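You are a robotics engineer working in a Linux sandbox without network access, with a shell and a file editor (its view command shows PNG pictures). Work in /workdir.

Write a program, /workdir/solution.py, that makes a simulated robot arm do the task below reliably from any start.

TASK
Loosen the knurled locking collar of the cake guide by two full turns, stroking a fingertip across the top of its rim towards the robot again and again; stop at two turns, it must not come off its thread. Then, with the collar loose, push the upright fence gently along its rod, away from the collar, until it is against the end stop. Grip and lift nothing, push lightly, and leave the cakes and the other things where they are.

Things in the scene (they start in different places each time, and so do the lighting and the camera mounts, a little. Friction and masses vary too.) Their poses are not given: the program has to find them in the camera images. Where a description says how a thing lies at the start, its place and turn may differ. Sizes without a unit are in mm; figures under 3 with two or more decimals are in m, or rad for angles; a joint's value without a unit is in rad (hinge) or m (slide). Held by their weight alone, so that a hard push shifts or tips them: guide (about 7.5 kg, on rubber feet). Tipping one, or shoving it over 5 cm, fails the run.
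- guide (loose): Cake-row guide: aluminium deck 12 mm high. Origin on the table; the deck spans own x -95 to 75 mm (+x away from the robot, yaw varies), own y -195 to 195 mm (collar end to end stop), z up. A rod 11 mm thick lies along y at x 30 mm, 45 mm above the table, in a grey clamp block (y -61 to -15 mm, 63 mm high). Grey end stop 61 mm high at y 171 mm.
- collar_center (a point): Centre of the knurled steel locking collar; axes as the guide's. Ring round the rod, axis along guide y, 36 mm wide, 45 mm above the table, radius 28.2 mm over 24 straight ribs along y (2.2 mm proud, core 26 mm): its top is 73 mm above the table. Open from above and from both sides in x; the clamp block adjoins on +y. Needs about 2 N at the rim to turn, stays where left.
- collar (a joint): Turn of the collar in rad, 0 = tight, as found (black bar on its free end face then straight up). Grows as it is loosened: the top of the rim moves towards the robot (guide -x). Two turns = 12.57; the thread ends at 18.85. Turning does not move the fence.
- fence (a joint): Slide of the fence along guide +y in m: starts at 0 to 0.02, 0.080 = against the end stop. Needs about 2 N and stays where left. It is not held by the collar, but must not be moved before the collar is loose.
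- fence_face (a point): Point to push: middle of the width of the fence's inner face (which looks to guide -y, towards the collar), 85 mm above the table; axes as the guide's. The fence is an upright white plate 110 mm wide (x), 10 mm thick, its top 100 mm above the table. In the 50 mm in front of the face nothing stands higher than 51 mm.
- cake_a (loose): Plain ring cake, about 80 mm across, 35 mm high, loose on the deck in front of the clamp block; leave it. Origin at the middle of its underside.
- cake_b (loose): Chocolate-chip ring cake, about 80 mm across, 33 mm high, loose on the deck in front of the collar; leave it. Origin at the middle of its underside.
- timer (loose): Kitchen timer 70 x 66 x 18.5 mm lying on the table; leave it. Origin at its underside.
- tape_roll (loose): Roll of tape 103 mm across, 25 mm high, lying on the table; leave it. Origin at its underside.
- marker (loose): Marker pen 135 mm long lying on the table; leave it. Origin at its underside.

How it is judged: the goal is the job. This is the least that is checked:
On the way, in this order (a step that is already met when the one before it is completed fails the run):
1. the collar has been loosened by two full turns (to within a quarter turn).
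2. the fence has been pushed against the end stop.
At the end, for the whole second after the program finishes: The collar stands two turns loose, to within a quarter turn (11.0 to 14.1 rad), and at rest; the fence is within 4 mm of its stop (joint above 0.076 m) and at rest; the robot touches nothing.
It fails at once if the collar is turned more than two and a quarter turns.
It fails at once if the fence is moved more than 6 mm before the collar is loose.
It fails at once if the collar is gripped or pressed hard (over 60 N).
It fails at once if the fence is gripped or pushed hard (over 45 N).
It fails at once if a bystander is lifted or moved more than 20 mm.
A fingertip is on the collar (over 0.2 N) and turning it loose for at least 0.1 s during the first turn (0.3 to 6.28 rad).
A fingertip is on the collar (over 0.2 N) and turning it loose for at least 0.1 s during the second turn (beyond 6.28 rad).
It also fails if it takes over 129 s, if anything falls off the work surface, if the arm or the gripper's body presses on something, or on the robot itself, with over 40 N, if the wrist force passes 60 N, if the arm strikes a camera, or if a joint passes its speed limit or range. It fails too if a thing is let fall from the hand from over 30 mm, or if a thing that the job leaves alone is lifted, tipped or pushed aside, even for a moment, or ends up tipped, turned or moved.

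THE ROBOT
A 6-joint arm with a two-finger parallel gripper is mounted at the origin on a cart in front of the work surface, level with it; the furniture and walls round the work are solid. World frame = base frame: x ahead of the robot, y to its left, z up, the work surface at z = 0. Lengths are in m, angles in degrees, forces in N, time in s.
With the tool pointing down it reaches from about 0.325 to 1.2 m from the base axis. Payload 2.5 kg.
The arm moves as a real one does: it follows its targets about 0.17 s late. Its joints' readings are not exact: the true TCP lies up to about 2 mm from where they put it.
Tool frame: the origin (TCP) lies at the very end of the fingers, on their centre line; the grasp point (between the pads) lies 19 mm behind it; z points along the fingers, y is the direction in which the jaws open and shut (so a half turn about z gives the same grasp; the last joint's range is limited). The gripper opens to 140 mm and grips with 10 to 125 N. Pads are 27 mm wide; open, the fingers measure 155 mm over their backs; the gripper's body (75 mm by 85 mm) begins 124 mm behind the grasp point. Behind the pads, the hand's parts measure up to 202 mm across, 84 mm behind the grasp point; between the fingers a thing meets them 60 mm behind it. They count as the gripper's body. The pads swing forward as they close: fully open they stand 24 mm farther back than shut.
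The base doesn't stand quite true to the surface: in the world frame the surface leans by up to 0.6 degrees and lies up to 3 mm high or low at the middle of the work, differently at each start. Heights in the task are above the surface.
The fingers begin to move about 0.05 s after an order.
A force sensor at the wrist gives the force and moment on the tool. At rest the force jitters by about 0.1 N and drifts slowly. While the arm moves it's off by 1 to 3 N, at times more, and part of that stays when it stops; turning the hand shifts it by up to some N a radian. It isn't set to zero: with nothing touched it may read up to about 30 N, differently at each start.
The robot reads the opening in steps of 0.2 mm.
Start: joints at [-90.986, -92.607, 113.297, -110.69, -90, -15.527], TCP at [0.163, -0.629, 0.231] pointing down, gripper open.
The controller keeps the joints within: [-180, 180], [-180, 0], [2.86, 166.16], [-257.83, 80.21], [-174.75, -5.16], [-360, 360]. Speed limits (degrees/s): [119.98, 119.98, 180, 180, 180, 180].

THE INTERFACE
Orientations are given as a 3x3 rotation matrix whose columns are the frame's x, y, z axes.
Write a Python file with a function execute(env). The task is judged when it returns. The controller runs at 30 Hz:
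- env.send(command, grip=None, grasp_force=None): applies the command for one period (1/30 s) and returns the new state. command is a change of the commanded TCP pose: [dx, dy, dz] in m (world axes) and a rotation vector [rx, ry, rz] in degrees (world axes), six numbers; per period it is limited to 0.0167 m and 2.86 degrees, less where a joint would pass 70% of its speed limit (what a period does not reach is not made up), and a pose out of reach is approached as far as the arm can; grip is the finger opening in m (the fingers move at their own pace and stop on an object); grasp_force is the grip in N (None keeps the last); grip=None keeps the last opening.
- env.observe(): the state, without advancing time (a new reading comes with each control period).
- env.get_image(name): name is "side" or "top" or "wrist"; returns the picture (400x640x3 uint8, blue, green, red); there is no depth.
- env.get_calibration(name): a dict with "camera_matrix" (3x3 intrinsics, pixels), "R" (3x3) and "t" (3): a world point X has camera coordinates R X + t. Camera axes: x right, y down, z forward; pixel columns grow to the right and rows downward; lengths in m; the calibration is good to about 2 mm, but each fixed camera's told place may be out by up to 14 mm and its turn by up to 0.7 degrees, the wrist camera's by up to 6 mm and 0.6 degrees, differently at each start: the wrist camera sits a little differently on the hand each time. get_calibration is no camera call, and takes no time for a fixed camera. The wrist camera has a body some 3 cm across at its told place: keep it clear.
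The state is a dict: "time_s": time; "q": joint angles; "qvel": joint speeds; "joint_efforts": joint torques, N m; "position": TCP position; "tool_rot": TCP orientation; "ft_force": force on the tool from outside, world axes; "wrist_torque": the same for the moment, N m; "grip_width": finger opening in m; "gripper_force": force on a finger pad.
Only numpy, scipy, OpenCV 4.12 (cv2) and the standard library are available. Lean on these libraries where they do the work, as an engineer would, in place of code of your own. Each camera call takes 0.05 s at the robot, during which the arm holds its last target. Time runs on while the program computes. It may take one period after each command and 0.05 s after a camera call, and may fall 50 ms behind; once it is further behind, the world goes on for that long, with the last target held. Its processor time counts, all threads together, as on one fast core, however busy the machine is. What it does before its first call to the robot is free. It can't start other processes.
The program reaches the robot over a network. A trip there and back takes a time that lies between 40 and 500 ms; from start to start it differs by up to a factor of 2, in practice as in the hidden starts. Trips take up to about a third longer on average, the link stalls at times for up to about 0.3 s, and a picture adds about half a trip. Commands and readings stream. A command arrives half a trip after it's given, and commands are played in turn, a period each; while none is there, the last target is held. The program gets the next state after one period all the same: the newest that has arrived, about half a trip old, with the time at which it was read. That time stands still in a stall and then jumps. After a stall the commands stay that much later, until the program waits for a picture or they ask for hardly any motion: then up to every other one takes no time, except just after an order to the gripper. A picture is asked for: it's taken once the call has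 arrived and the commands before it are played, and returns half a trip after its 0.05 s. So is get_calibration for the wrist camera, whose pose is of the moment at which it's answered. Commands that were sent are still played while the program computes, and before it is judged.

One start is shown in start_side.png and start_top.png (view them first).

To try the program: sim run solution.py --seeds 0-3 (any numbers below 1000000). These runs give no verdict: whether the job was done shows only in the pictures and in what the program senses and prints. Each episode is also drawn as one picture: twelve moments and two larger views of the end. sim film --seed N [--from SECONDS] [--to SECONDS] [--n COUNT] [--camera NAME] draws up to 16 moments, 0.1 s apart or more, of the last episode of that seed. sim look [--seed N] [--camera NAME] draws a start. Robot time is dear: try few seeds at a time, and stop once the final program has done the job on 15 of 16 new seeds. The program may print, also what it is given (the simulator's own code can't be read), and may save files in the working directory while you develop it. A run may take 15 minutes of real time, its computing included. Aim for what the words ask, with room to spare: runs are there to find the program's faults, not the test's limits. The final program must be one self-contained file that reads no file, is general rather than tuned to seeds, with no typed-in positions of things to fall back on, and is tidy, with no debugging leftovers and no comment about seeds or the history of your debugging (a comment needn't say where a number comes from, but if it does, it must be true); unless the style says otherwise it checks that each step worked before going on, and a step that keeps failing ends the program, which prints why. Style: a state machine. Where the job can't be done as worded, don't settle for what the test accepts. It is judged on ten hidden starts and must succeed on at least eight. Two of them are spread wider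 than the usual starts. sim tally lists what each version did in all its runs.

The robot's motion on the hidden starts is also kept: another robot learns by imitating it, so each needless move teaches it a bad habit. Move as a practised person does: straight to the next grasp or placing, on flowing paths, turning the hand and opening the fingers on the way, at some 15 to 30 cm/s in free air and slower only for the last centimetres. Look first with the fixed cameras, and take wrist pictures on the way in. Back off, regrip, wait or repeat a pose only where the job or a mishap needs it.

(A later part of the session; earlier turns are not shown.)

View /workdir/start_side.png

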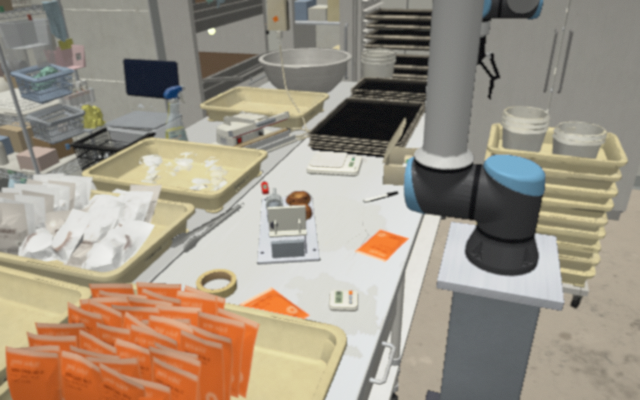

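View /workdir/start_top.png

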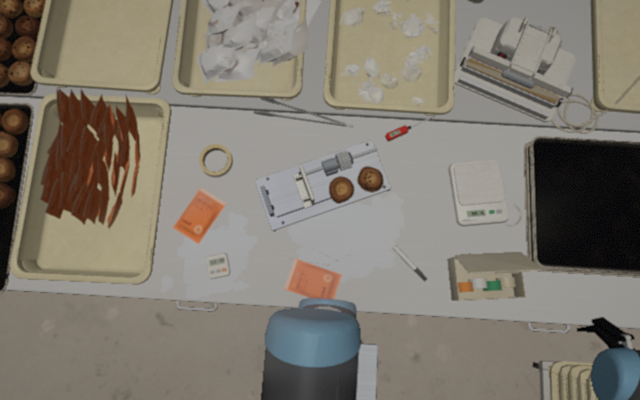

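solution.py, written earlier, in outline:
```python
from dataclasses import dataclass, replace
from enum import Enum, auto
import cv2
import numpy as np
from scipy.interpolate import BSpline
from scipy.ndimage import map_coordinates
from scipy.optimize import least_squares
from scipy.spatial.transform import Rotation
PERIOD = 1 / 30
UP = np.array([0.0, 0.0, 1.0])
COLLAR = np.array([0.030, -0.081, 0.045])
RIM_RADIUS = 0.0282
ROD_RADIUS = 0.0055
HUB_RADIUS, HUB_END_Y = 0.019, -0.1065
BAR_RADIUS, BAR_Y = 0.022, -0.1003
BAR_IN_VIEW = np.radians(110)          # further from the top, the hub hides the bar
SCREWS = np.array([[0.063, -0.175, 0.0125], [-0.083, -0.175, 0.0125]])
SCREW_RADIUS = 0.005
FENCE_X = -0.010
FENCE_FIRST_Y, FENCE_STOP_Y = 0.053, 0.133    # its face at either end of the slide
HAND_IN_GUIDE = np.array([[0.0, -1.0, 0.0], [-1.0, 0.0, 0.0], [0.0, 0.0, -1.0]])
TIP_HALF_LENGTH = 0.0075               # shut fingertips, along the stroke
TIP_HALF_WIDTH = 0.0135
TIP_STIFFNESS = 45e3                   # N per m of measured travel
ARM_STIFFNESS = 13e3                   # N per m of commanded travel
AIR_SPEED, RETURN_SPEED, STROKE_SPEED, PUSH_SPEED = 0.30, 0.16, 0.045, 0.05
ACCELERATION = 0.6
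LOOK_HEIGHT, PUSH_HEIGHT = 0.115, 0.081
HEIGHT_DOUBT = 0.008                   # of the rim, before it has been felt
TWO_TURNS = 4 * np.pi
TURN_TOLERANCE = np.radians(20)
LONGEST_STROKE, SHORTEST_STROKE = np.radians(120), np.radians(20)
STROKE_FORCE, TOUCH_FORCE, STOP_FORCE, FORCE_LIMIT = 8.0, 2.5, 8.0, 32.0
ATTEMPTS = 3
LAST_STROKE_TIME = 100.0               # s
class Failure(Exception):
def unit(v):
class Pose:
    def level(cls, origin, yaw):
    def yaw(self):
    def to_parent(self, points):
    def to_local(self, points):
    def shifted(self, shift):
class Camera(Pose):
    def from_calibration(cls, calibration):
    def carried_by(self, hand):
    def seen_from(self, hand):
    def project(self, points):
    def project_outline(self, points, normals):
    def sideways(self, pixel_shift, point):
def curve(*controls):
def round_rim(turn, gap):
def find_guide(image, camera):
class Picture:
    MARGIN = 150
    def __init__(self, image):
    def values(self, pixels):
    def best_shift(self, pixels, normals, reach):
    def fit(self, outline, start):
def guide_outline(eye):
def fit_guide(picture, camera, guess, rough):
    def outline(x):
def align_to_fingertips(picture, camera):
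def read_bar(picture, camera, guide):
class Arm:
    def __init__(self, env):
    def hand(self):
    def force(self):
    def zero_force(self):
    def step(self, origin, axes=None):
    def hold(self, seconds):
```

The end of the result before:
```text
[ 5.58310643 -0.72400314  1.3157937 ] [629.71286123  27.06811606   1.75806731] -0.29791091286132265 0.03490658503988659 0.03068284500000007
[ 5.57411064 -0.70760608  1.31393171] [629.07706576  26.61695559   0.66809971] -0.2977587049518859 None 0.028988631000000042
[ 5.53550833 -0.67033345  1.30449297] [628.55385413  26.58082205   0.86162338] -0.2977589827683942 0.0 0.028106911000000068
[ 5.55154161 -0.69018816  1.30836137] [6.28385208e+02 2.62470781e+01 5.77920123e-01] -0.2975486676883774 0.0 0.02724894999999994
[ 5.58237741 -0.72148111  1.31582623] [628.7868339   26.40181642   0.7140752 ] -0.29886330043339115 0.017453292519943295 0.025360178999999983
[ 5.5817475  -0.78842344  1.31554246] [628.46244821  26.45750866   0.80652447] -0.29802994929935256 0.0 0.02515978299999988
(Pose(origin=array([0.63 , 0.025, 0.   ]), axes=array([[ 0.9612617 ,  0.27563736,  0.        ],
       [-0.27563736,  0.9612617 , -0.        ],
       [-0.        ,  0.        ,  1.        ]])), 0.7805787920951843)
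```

```bash
cd /workdir; cat > ana.py <<'E'
from solution import *
import pickle,sys
np.set_printoptions(precision=1,suppress=True,linewidth=170)
def load(f):
    d=pickle.load(open(f,'rb'));d['C']=d['p0']+np.cumsum([l[0][:3] for l in d['log']],0)
    for k,n in(('t','time_s'),('Q','position'),('F','ft_force')): d[k]=np.array([l[1][n] for l in d['log']])
    return d
def plot(series,x,W=900,H=220,yr=(-15,30),xr=None,title=''):
    im=np.full((H,W,3),255,np.uint8);xr=xr or (x.min(),x.max())
    Y=lambda y:(H*(yr[1]-y)/(yr[1]-yr[0]))
    for g in range(yr[0],yr[1],5): cv2.line(im,(0,int(Y(g))),(W,int(Y(g))),(0,0,0) if g==0 else (220,220,220))
    for s,c in zip(series,[(0,0,255),(0,160,0),(255,0,0),(0,160,255)]):
        cv2.polylines(im,[np.c_[(x-xr[0])/(xr[1]-xr[0])*W,Y(s)].astype(np.int32)],False,c,1,cv2.LINE_AA)
    cv2.putText(im,title,(5,15),0,.5,(0,0,0));cv2.rectangle(im,(0,0),(W-1,H-1),(0,0,0));return im
if __name__=='__main__':
  rows=[]
  for f in sys.argv[1:]:
    d=load(f);print(f,'cam',d['cam'][0]*1e3);ims=[]
    for n,i,j,o,yaw,cam,turn,st,dep in d['ev']:
        g=Pose.level(o,yaw);F=(d['F'][i:j]-d['F'][max(i-1,0)])@g.axes
        print(f"{n:11s} t={d['t'][max(j-1,0)]:.1f}",o*1e3,round(np.degrees(yaw),1),(cam-d['cam'][0])*1e3,f"turn {np.degrees(turn):.0f} st {np.degrees(st):.0f} dep {dep*1e3:.2f}",'end',g.to_local(d['Q'][max(j-1,0)])*1e3, np.abs(F).max(0) if j>i else '')
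    k=[e for e in d['ev'] if e[0]=='feel_rim'][0];i0=k[1];F=(d['F']-d['F'][i0])@g.axes;L=g.to_local(d['Q'])-COLLAR
    rows.append(plot([*F[i0:].T,(np.hypot(np.maximum(abs(L[i0:,0])-.0075,0),L[i0:,2])-RIM_RADIUS)*1e3],d['t'][i0:],1920,330,title=f))
    cr=[cv2.resize(cv2.convertScaleAbs(p[1][150:260,210:370],alpha=1.3),None,fx=1.5,fy=1.5) for p in d['pics'][1:]][:8]
    cr+=[cr[0]*0]*(8-len(cr));rows.append(np.hstack(cr))
  cv2.imwrite('m.png',np.vstack(rows))
E
cat solution.py dbg_tail.py > dbg.py; sim run dbg.py --seeds 1 | tee out.txt; python3 ana.py $(grep -o '/workdir/data/r_.*pk' out.txt)
```

View /workdir/m.png

```text
seed 1: ran (37.38 s, 0.11 s of it while the program computed)
  peaks (forces smoothed over 0.04 s; joint_speed as a share of its limit): {'wrist_N': 20.6, 'joint_speed': 0.28}
  printed:
    Done: collar 2.00 turns loose, fence against its stop.
    /workdir/data/r_505207.pk
seed 1 drawn, picture: /workdir/pics/film_3_1.png
1 run
/workdir/data/r_505207.pk cam [  75.1    9.3 -223.5]
find_guide  t=0.9 [505. -50.   0.] -12.0 [0. 0. 0.] turn 0 st 0 dep 0.62 end [-213.9 -637.6  231.2] 
approach    t=3.5 [505. -50.   0.] -12.0 [0. 0. 0.] turn 0 st 0 dep 0.62 end [   3.1 -144.6  163.3] [2.1 1.7 2.9]
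fix_guide   t=3.8 [515.1 -64.2  -0.7] -10.6 [4.6 5.  1.1] turn 0 st 0 dep 0.62 end [  9.5 -82.9 129.8] [1.9 0.9 1.5]
feel_rim    t=10.9 [515.1 -64.1  -1. ] -10.6 [4.5 5.  1.4] turn 0 st 0 dep 0.62 end [ 30.  -81.1  73.1] [2.5 1.9 4.1]
stroke      t=11.8 [515.1 -64.1  -1. ] -10.6 [4.5 5.  1.4] turn 0 st 60 dep 0.63 end [ 16.6 -81.1  72. ] [ 6.4  2.5 13.7]
read_turn   t=11.9 [515.1 -64.1  -1. ] -10.6 [4.5 5.  1.4] turn 60 st 60 dep 0.63 end [ 12.1 -81.2  70.4] [1.3 0.7 0.6]
stroke      t=14.7 [515.1 -64.1  -1. ] -10.6 [4.5 5.  1.4] turn 60 st 110 dep 0.88 end [ 19.  -81.2  72.5] [3.4 2.  4.5]
read_turn   t=14.8 [515.1 -64.1  -1. ] -10.6 [4.5 5.  1.4] turn 170 st 110 dep 0.88 end [ 14.4 -81.2  71.3] [0.6 0.4 0.3]
stroke      t=17.6 [515.1 -64.1  -1. ] -10.6 [4.5 5.  1.4] turn 170 st 110 dep 0.99 end [ 19.2 -81.2  72.3] [4.  2.8 5.2]
read_turn   t=17.8 [515.1 -64.1  -1. ] -10.6 [4.5 5.  1.4] turn 280 st 110 dep 0.99 end [ 14.5 -81.2  71.1] [0.4 1.3 0.2]
stroke      t=20.6 [515.1 -64.1  -1. ] -10.6 [4.5 5.  1.4] turn 280 st 110 dep 1.03 end [ 19.4 -81.2  72.6] [3.6 3.4 8.8]
read_turn   t=20.7 [515.1 -64.1  -1. ] -10.6 [4.5 5.  1.4] turn 390 st 110 dep 1.03 end [ 15.1 -81.3  71.5] [2.8 1.  4.3]
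stroke      t=23.5 [515.1 -64.1  -1. ] -10.6 [4.5 5.  1.4] turn 390 st 110 dep 1.05 end [ 18.9 -81.3  72.4] [ 5.7  3.8 16.5]
read_turn   t=23.6 [515.1 -64.1  -1. ] -10.6 [4.5 5.  1.4] turn 500 st 110 dep 1.05 end [ 14.8 -81.3  71.4] [3.3 1.  5.5]
stroke      t=26.5 [515.1 -64.1  -1. ] -10.6 [4.5 5.  1.4] turn 500 st 110 dep 1.09 end [ 18.9 -81.3  72.4] [ 5.6  4.1 18.1]
read_turn   t=26.5 [515.1 -64.1  -1. ] -10.6 [4.5 5.  1.4] turn 610 st 110 dep 1.09 end [ 15.5 -81.3  71.6] [2.8 0.4 4.2]
stroke      t=29.4 [515.1 -64.1  -1. ] -10.6 [4.5 5.  1.4] turn 610 st 110 dep 1.12 end [ 19.  -81.2  72.4] [ 5.7  4.1 16.6]
read_turn   t=29.5 [515.1 -64.1  -1. ] -10.6 [4.5 5.  1.4] turn 720 st 110 dep 1.12 end [ 15.2 -81.3  71.5] [2.3 1.9 5.5]
push_fence  t=34.6 [515.1 -64.1  -1. ] -10.6 [4.5 5.  1.4] turn 720 st 110 dep 1.12 end [ -9.9 111.6  81.1] [ 3.2 12.  19.2]
withdraw    t=35.3 [515.1 -64.1  -1. ] -10.6 [4.5 5.  1.4] turn 720 st 110 dep 1.12 end [-10.2 101.8  86. ] [1.4 9.1 1.9]
```

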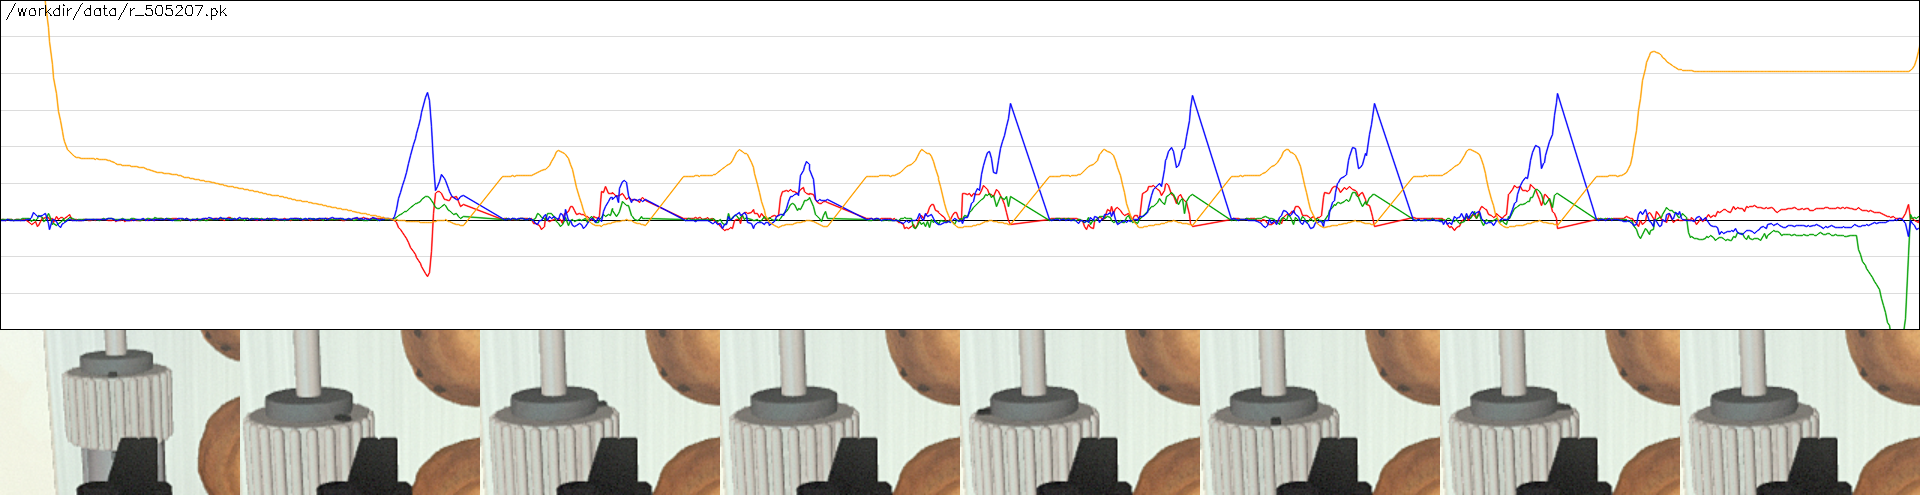

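```bash
cd /workdir; cat > t.py <<'E'
from ana import *
d=load(sys.argv[1]);e=[e for e in d['ev'] if e[0]=='feel_rim'][0];g=Pose.level(e[3],e[4]);cam=Camera(e[5],*d['cam'][1:])
out=[];pl=[]
for n,im,s,i in d['pics'][1:9]:
    c=cam.carried_by(Pose(s['position'],s['tool_rot']));P=Picture(im);g2=fit_guide(P,c,g,False)
    print(round(s['time_s'],2),(g.to_local(s['position'])-COLLAR)*1e3,(g.to_local(d['C'][i-1])-COLLAR)*1e3,g.to_local(g2.origin)*1e3,round(np.degrees(g2.yaw-g.yaw),2),(align_to_fingertips(P,cam).origin-cam.origin)*1e3)
    a=np.radians(np.arange(-180,181));pts=np.c_[.03-.022*np.sin(a),0*a+BAR_Y,.045+.022*np.cos(a)];px=c.project(g2.to_parent(pts))
    o=px.mean(0).astype(int)-[48,24];z=cv2.resize(im[o[1]:o[1]+56,o[0]:o[0]+96],None,fx=5,fy=5,interpolation=cv2.INTER_CUBIC)
    for p in px[::15]: cv2.circle(z,tuple(np.round((p-o+.5)*5-.5).astype(int)),1,(0,0,255),-1)
    out.append(np.vstack([z,plot([P.values(px)/10],np.degrees(a),480,120,(0,20))]))
out+=[out[0]*0]*(8-len(out))
F=(d['F']-d['F'][e[1]])@g.axes;L=(g.to_local(d['Q'])-COLLAR)*1e3
for ev in [x for x in d['ev'] if x[0]=='stroke'][:8]:
    i,j=ev[1],ev[2]+3; i+=L[i:j,0].argmax()
    pl.append(plot([*F[i:j].T,5*(np.hypot(np.maximum(abs(L[i:j,0])-7.5,0),L[i:j,2])-28.2)],-L[i:j,0],480,250,xr=(-35,35)))
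pl+=[pl[0]*0]*(8-len(pl))
cv2.imwrite('m.png',np.vstack([np.hstack(out[:4]),np.hstack(out[4:]),np.hstack(pl[:4]),np.hstack(pl[4:])]))
ev=[x for x in d['ev'] if x[0]=='push_fence']
if ev:
  for i in range(ev[0][1],ev[0][2]+15,4): print(round(d['t'][i],2),g.to_local(d['C'][i])*1e3,g.to_local(d['Q'][i])*1e3,F[i])
E
cp t.py det.py; python3 det.py data/r_505207.pk
```

View /workdir/m.png

View /workdir/pics/film_3_1.png

```text
4.42 [-14.5  11.3  71. ] [-14.5  11.3  71. ] [-0.1  0.   0. ] 0.03 [ 0.1 -0.3  0. ]
12.49 [-33.7   0.   21.8] [-33.9   0.   21.8] [-2.6 -0.4  0.7] 0.07 [ 0.1 -0.5  0. ]
15.43 [-31.8  -0.   24. ] [-31.9   0.   24. ] [-2.6 -0.4  0.7] 0.05 [ 0.1 -0.4  0. ]
18.35 [-31.7   0.   23.9] [-31.9   0.   24. ] [-2.5 -0.4  0.8] 0.05 [ 0.  -0.5  0. ]
21.28 [-31.7   0.   24. ] [-31.9   0.   24. ] [-2.5 -0.4  1. ] 0.06 [ 0.1 -0.5  0. ]
24.22 [-31.7   0.   24. ] [-31.9  -0.   24. ] [-2.5 -0.4  1. ] 0.06 [ 0.1 -0.4  0. ]
27.16 [-31.8   0.   23.9] [-31.9  -0.   24. ] [-2.5 -0.4  0.9] 0.02 [ 0.1 -0.4  0. ]
30.07 [-31.7  -0.   24. ] [-31.9  -0.   24. ] [-2.5 -0.4  0.9] 0.03 [ 0.1 -0.4  0. ]
30.1 [ -1.9 -81.   69.5] [ -1.8 -81.   69. ] [0.  0.1 0.1]
30.24 [ -2.  -79.9  77. ] [ -1.9 -81.   69. ] [ 0.1  0.2 -0. ]
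30.38 [ -3.7 -67.2  88.8] [ -1.9 -81.   69. ] [0.2 0.1 0.1]
30.51 [ -7.3 -38.8  88.2] [ -1.9 -81.   69. ] [ 0.2  0.  -0.1]
30.64 [-9.4 -5.3 84.7] [ -2.1 -80.7  71.1] [ 0.2 -0.  -0.3]
30.78 [-9.9 18.7 82.4] [ -2.5 -76.6  80.2] [-0.9 -2.1  0.8]
30.91 [-10.   32.2  81.1] [ -4.  -61.5  87. ] [ 0.7 -1.3  1.1]
31.04 [-10.  39.  81.] [ -6.8 -33.7  87. ] [-0.2 -0.   0.1]
31.17 [-10.   45.6  81. ] [-8.6 -5.9 84.7] [-0.   0.8  0.1]
31.32 [-10.   52.2  81. ] [-9.6 19.  82.4] [-0.1  1.3  0.1]
31.43 [-10.   58.8  81. ] [-9.9 30.3 81.4] [-0.   0.3  1.1]
31.58 [-10.   65.4  81. ] [-10.   38.8  81.1] [ 0.  -1.7 -0.1]
31.71 [-10.  72.  81.] [-10.   45.5  81. ] [-0.6 -2.5  0.3]
31.85 [-10.   78.6  81. ] [-9.9 52.6 81.1] [ 0.1 -2.5  0.3]
31.98 [-10.   85.2  81. ] [-9.9 58.8 81. ] [ 0.6 -2.3 -0.9]
32.11 [-10.   91.8  81. ] [-9.9 65.4 81.1] [ 1.2 -2.4 -1.6]
32.25 [-10.   98.4  81. ] [-9.9 72.4 81.1] [ 1.  -2.8 -1.6]
32.38 [-10. 105.  81.] [-9.9 78.6 81. ] [ 1.6 -1.7 -1.7]
32.51 [-10.  109.5  81. ] [-9.9 85.2 81. ] [ 1.9 -2.6 -1.4]
32.64 [-10.  109.5  81. ] [-9.9 91.8 81.1] [ 2.  -2.5 -1.8]
32.78 [-10.  109.5  81. ] [-9.9 98.8 81. ] [ 1.6 -2.1 -0.9]
32.91 [-10.  109.5  81. ] [ -9.9 104.5  81.1] [ 1.7 -1.7 -0.5]
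33.04 [-10.  109.5  81. ] [ -9.9 108.1  81.1] [ 1.3 -1.7 -0.8]
33.18 [-10.  110.2  81. ] [ -9.9 109.1  81.1] [ 1.6 -2.  -0.7]
33.31 [-10.  110.8  81. ] [ -9.8 109.3  81.1] [ 1.6 -2.1 -0.8]
33.43 [-10.  110.8  81. ] [ -9.9 109.4  81.1] [ 1.5 -2.  -0.7]
33.58 [-10.  110.9  81. ] [ -9.8 109.5  81.1] [ 1.4 -2.  -0.8]
33.71 [-10.  111.4  81. ] [ -9.8 110.   81.1] [ 1.6 -1.7 -0.9]
33.84 [-10.  111.9  81. ] [ -9.9 110.5  81.1] [ 1.6 -1.9 -0.9]
33.98 [-10.  112.1  81. ] [ -9.9 110.6  81.1] [ 1.7 -2.1 -1.1]
34.09 [-10.  112.3  81. ] [ -9.9 110.8  81.1] [ 1.6 -2.2 -1. ]
34.24 [-10.  112.6  81. ] [ -9.9 111.3  81.1] [ 1.4 -2.1 -0.6]
34.38 [-10. 113.  81.] [ -9.9 111.5  81.1] [ 1.4 -5.7 -0.7]
34.5 [-10.  113.1  81. ] [ -9.8 111.6  81.1] [ 1.3 -7.4 -0.7]
34.64 [-10.  111.8  81. ] [ -9.8 111.7  81.1] [ 1.  -9.5 -0.4]
34.78 [-10.  101.9  84.5] [ -9.8 111.8  81.1] [  0.5 -14.   -0.2]
34.91 [-10.   89.7 100.1] [ -9.8 111.8  81.1] [  0.3 -16.2   0.1]
35.02 [-10.   82.5 120.2] [ -9.9 111.8  81.1] [  0.2 -16.5   0.1]
```

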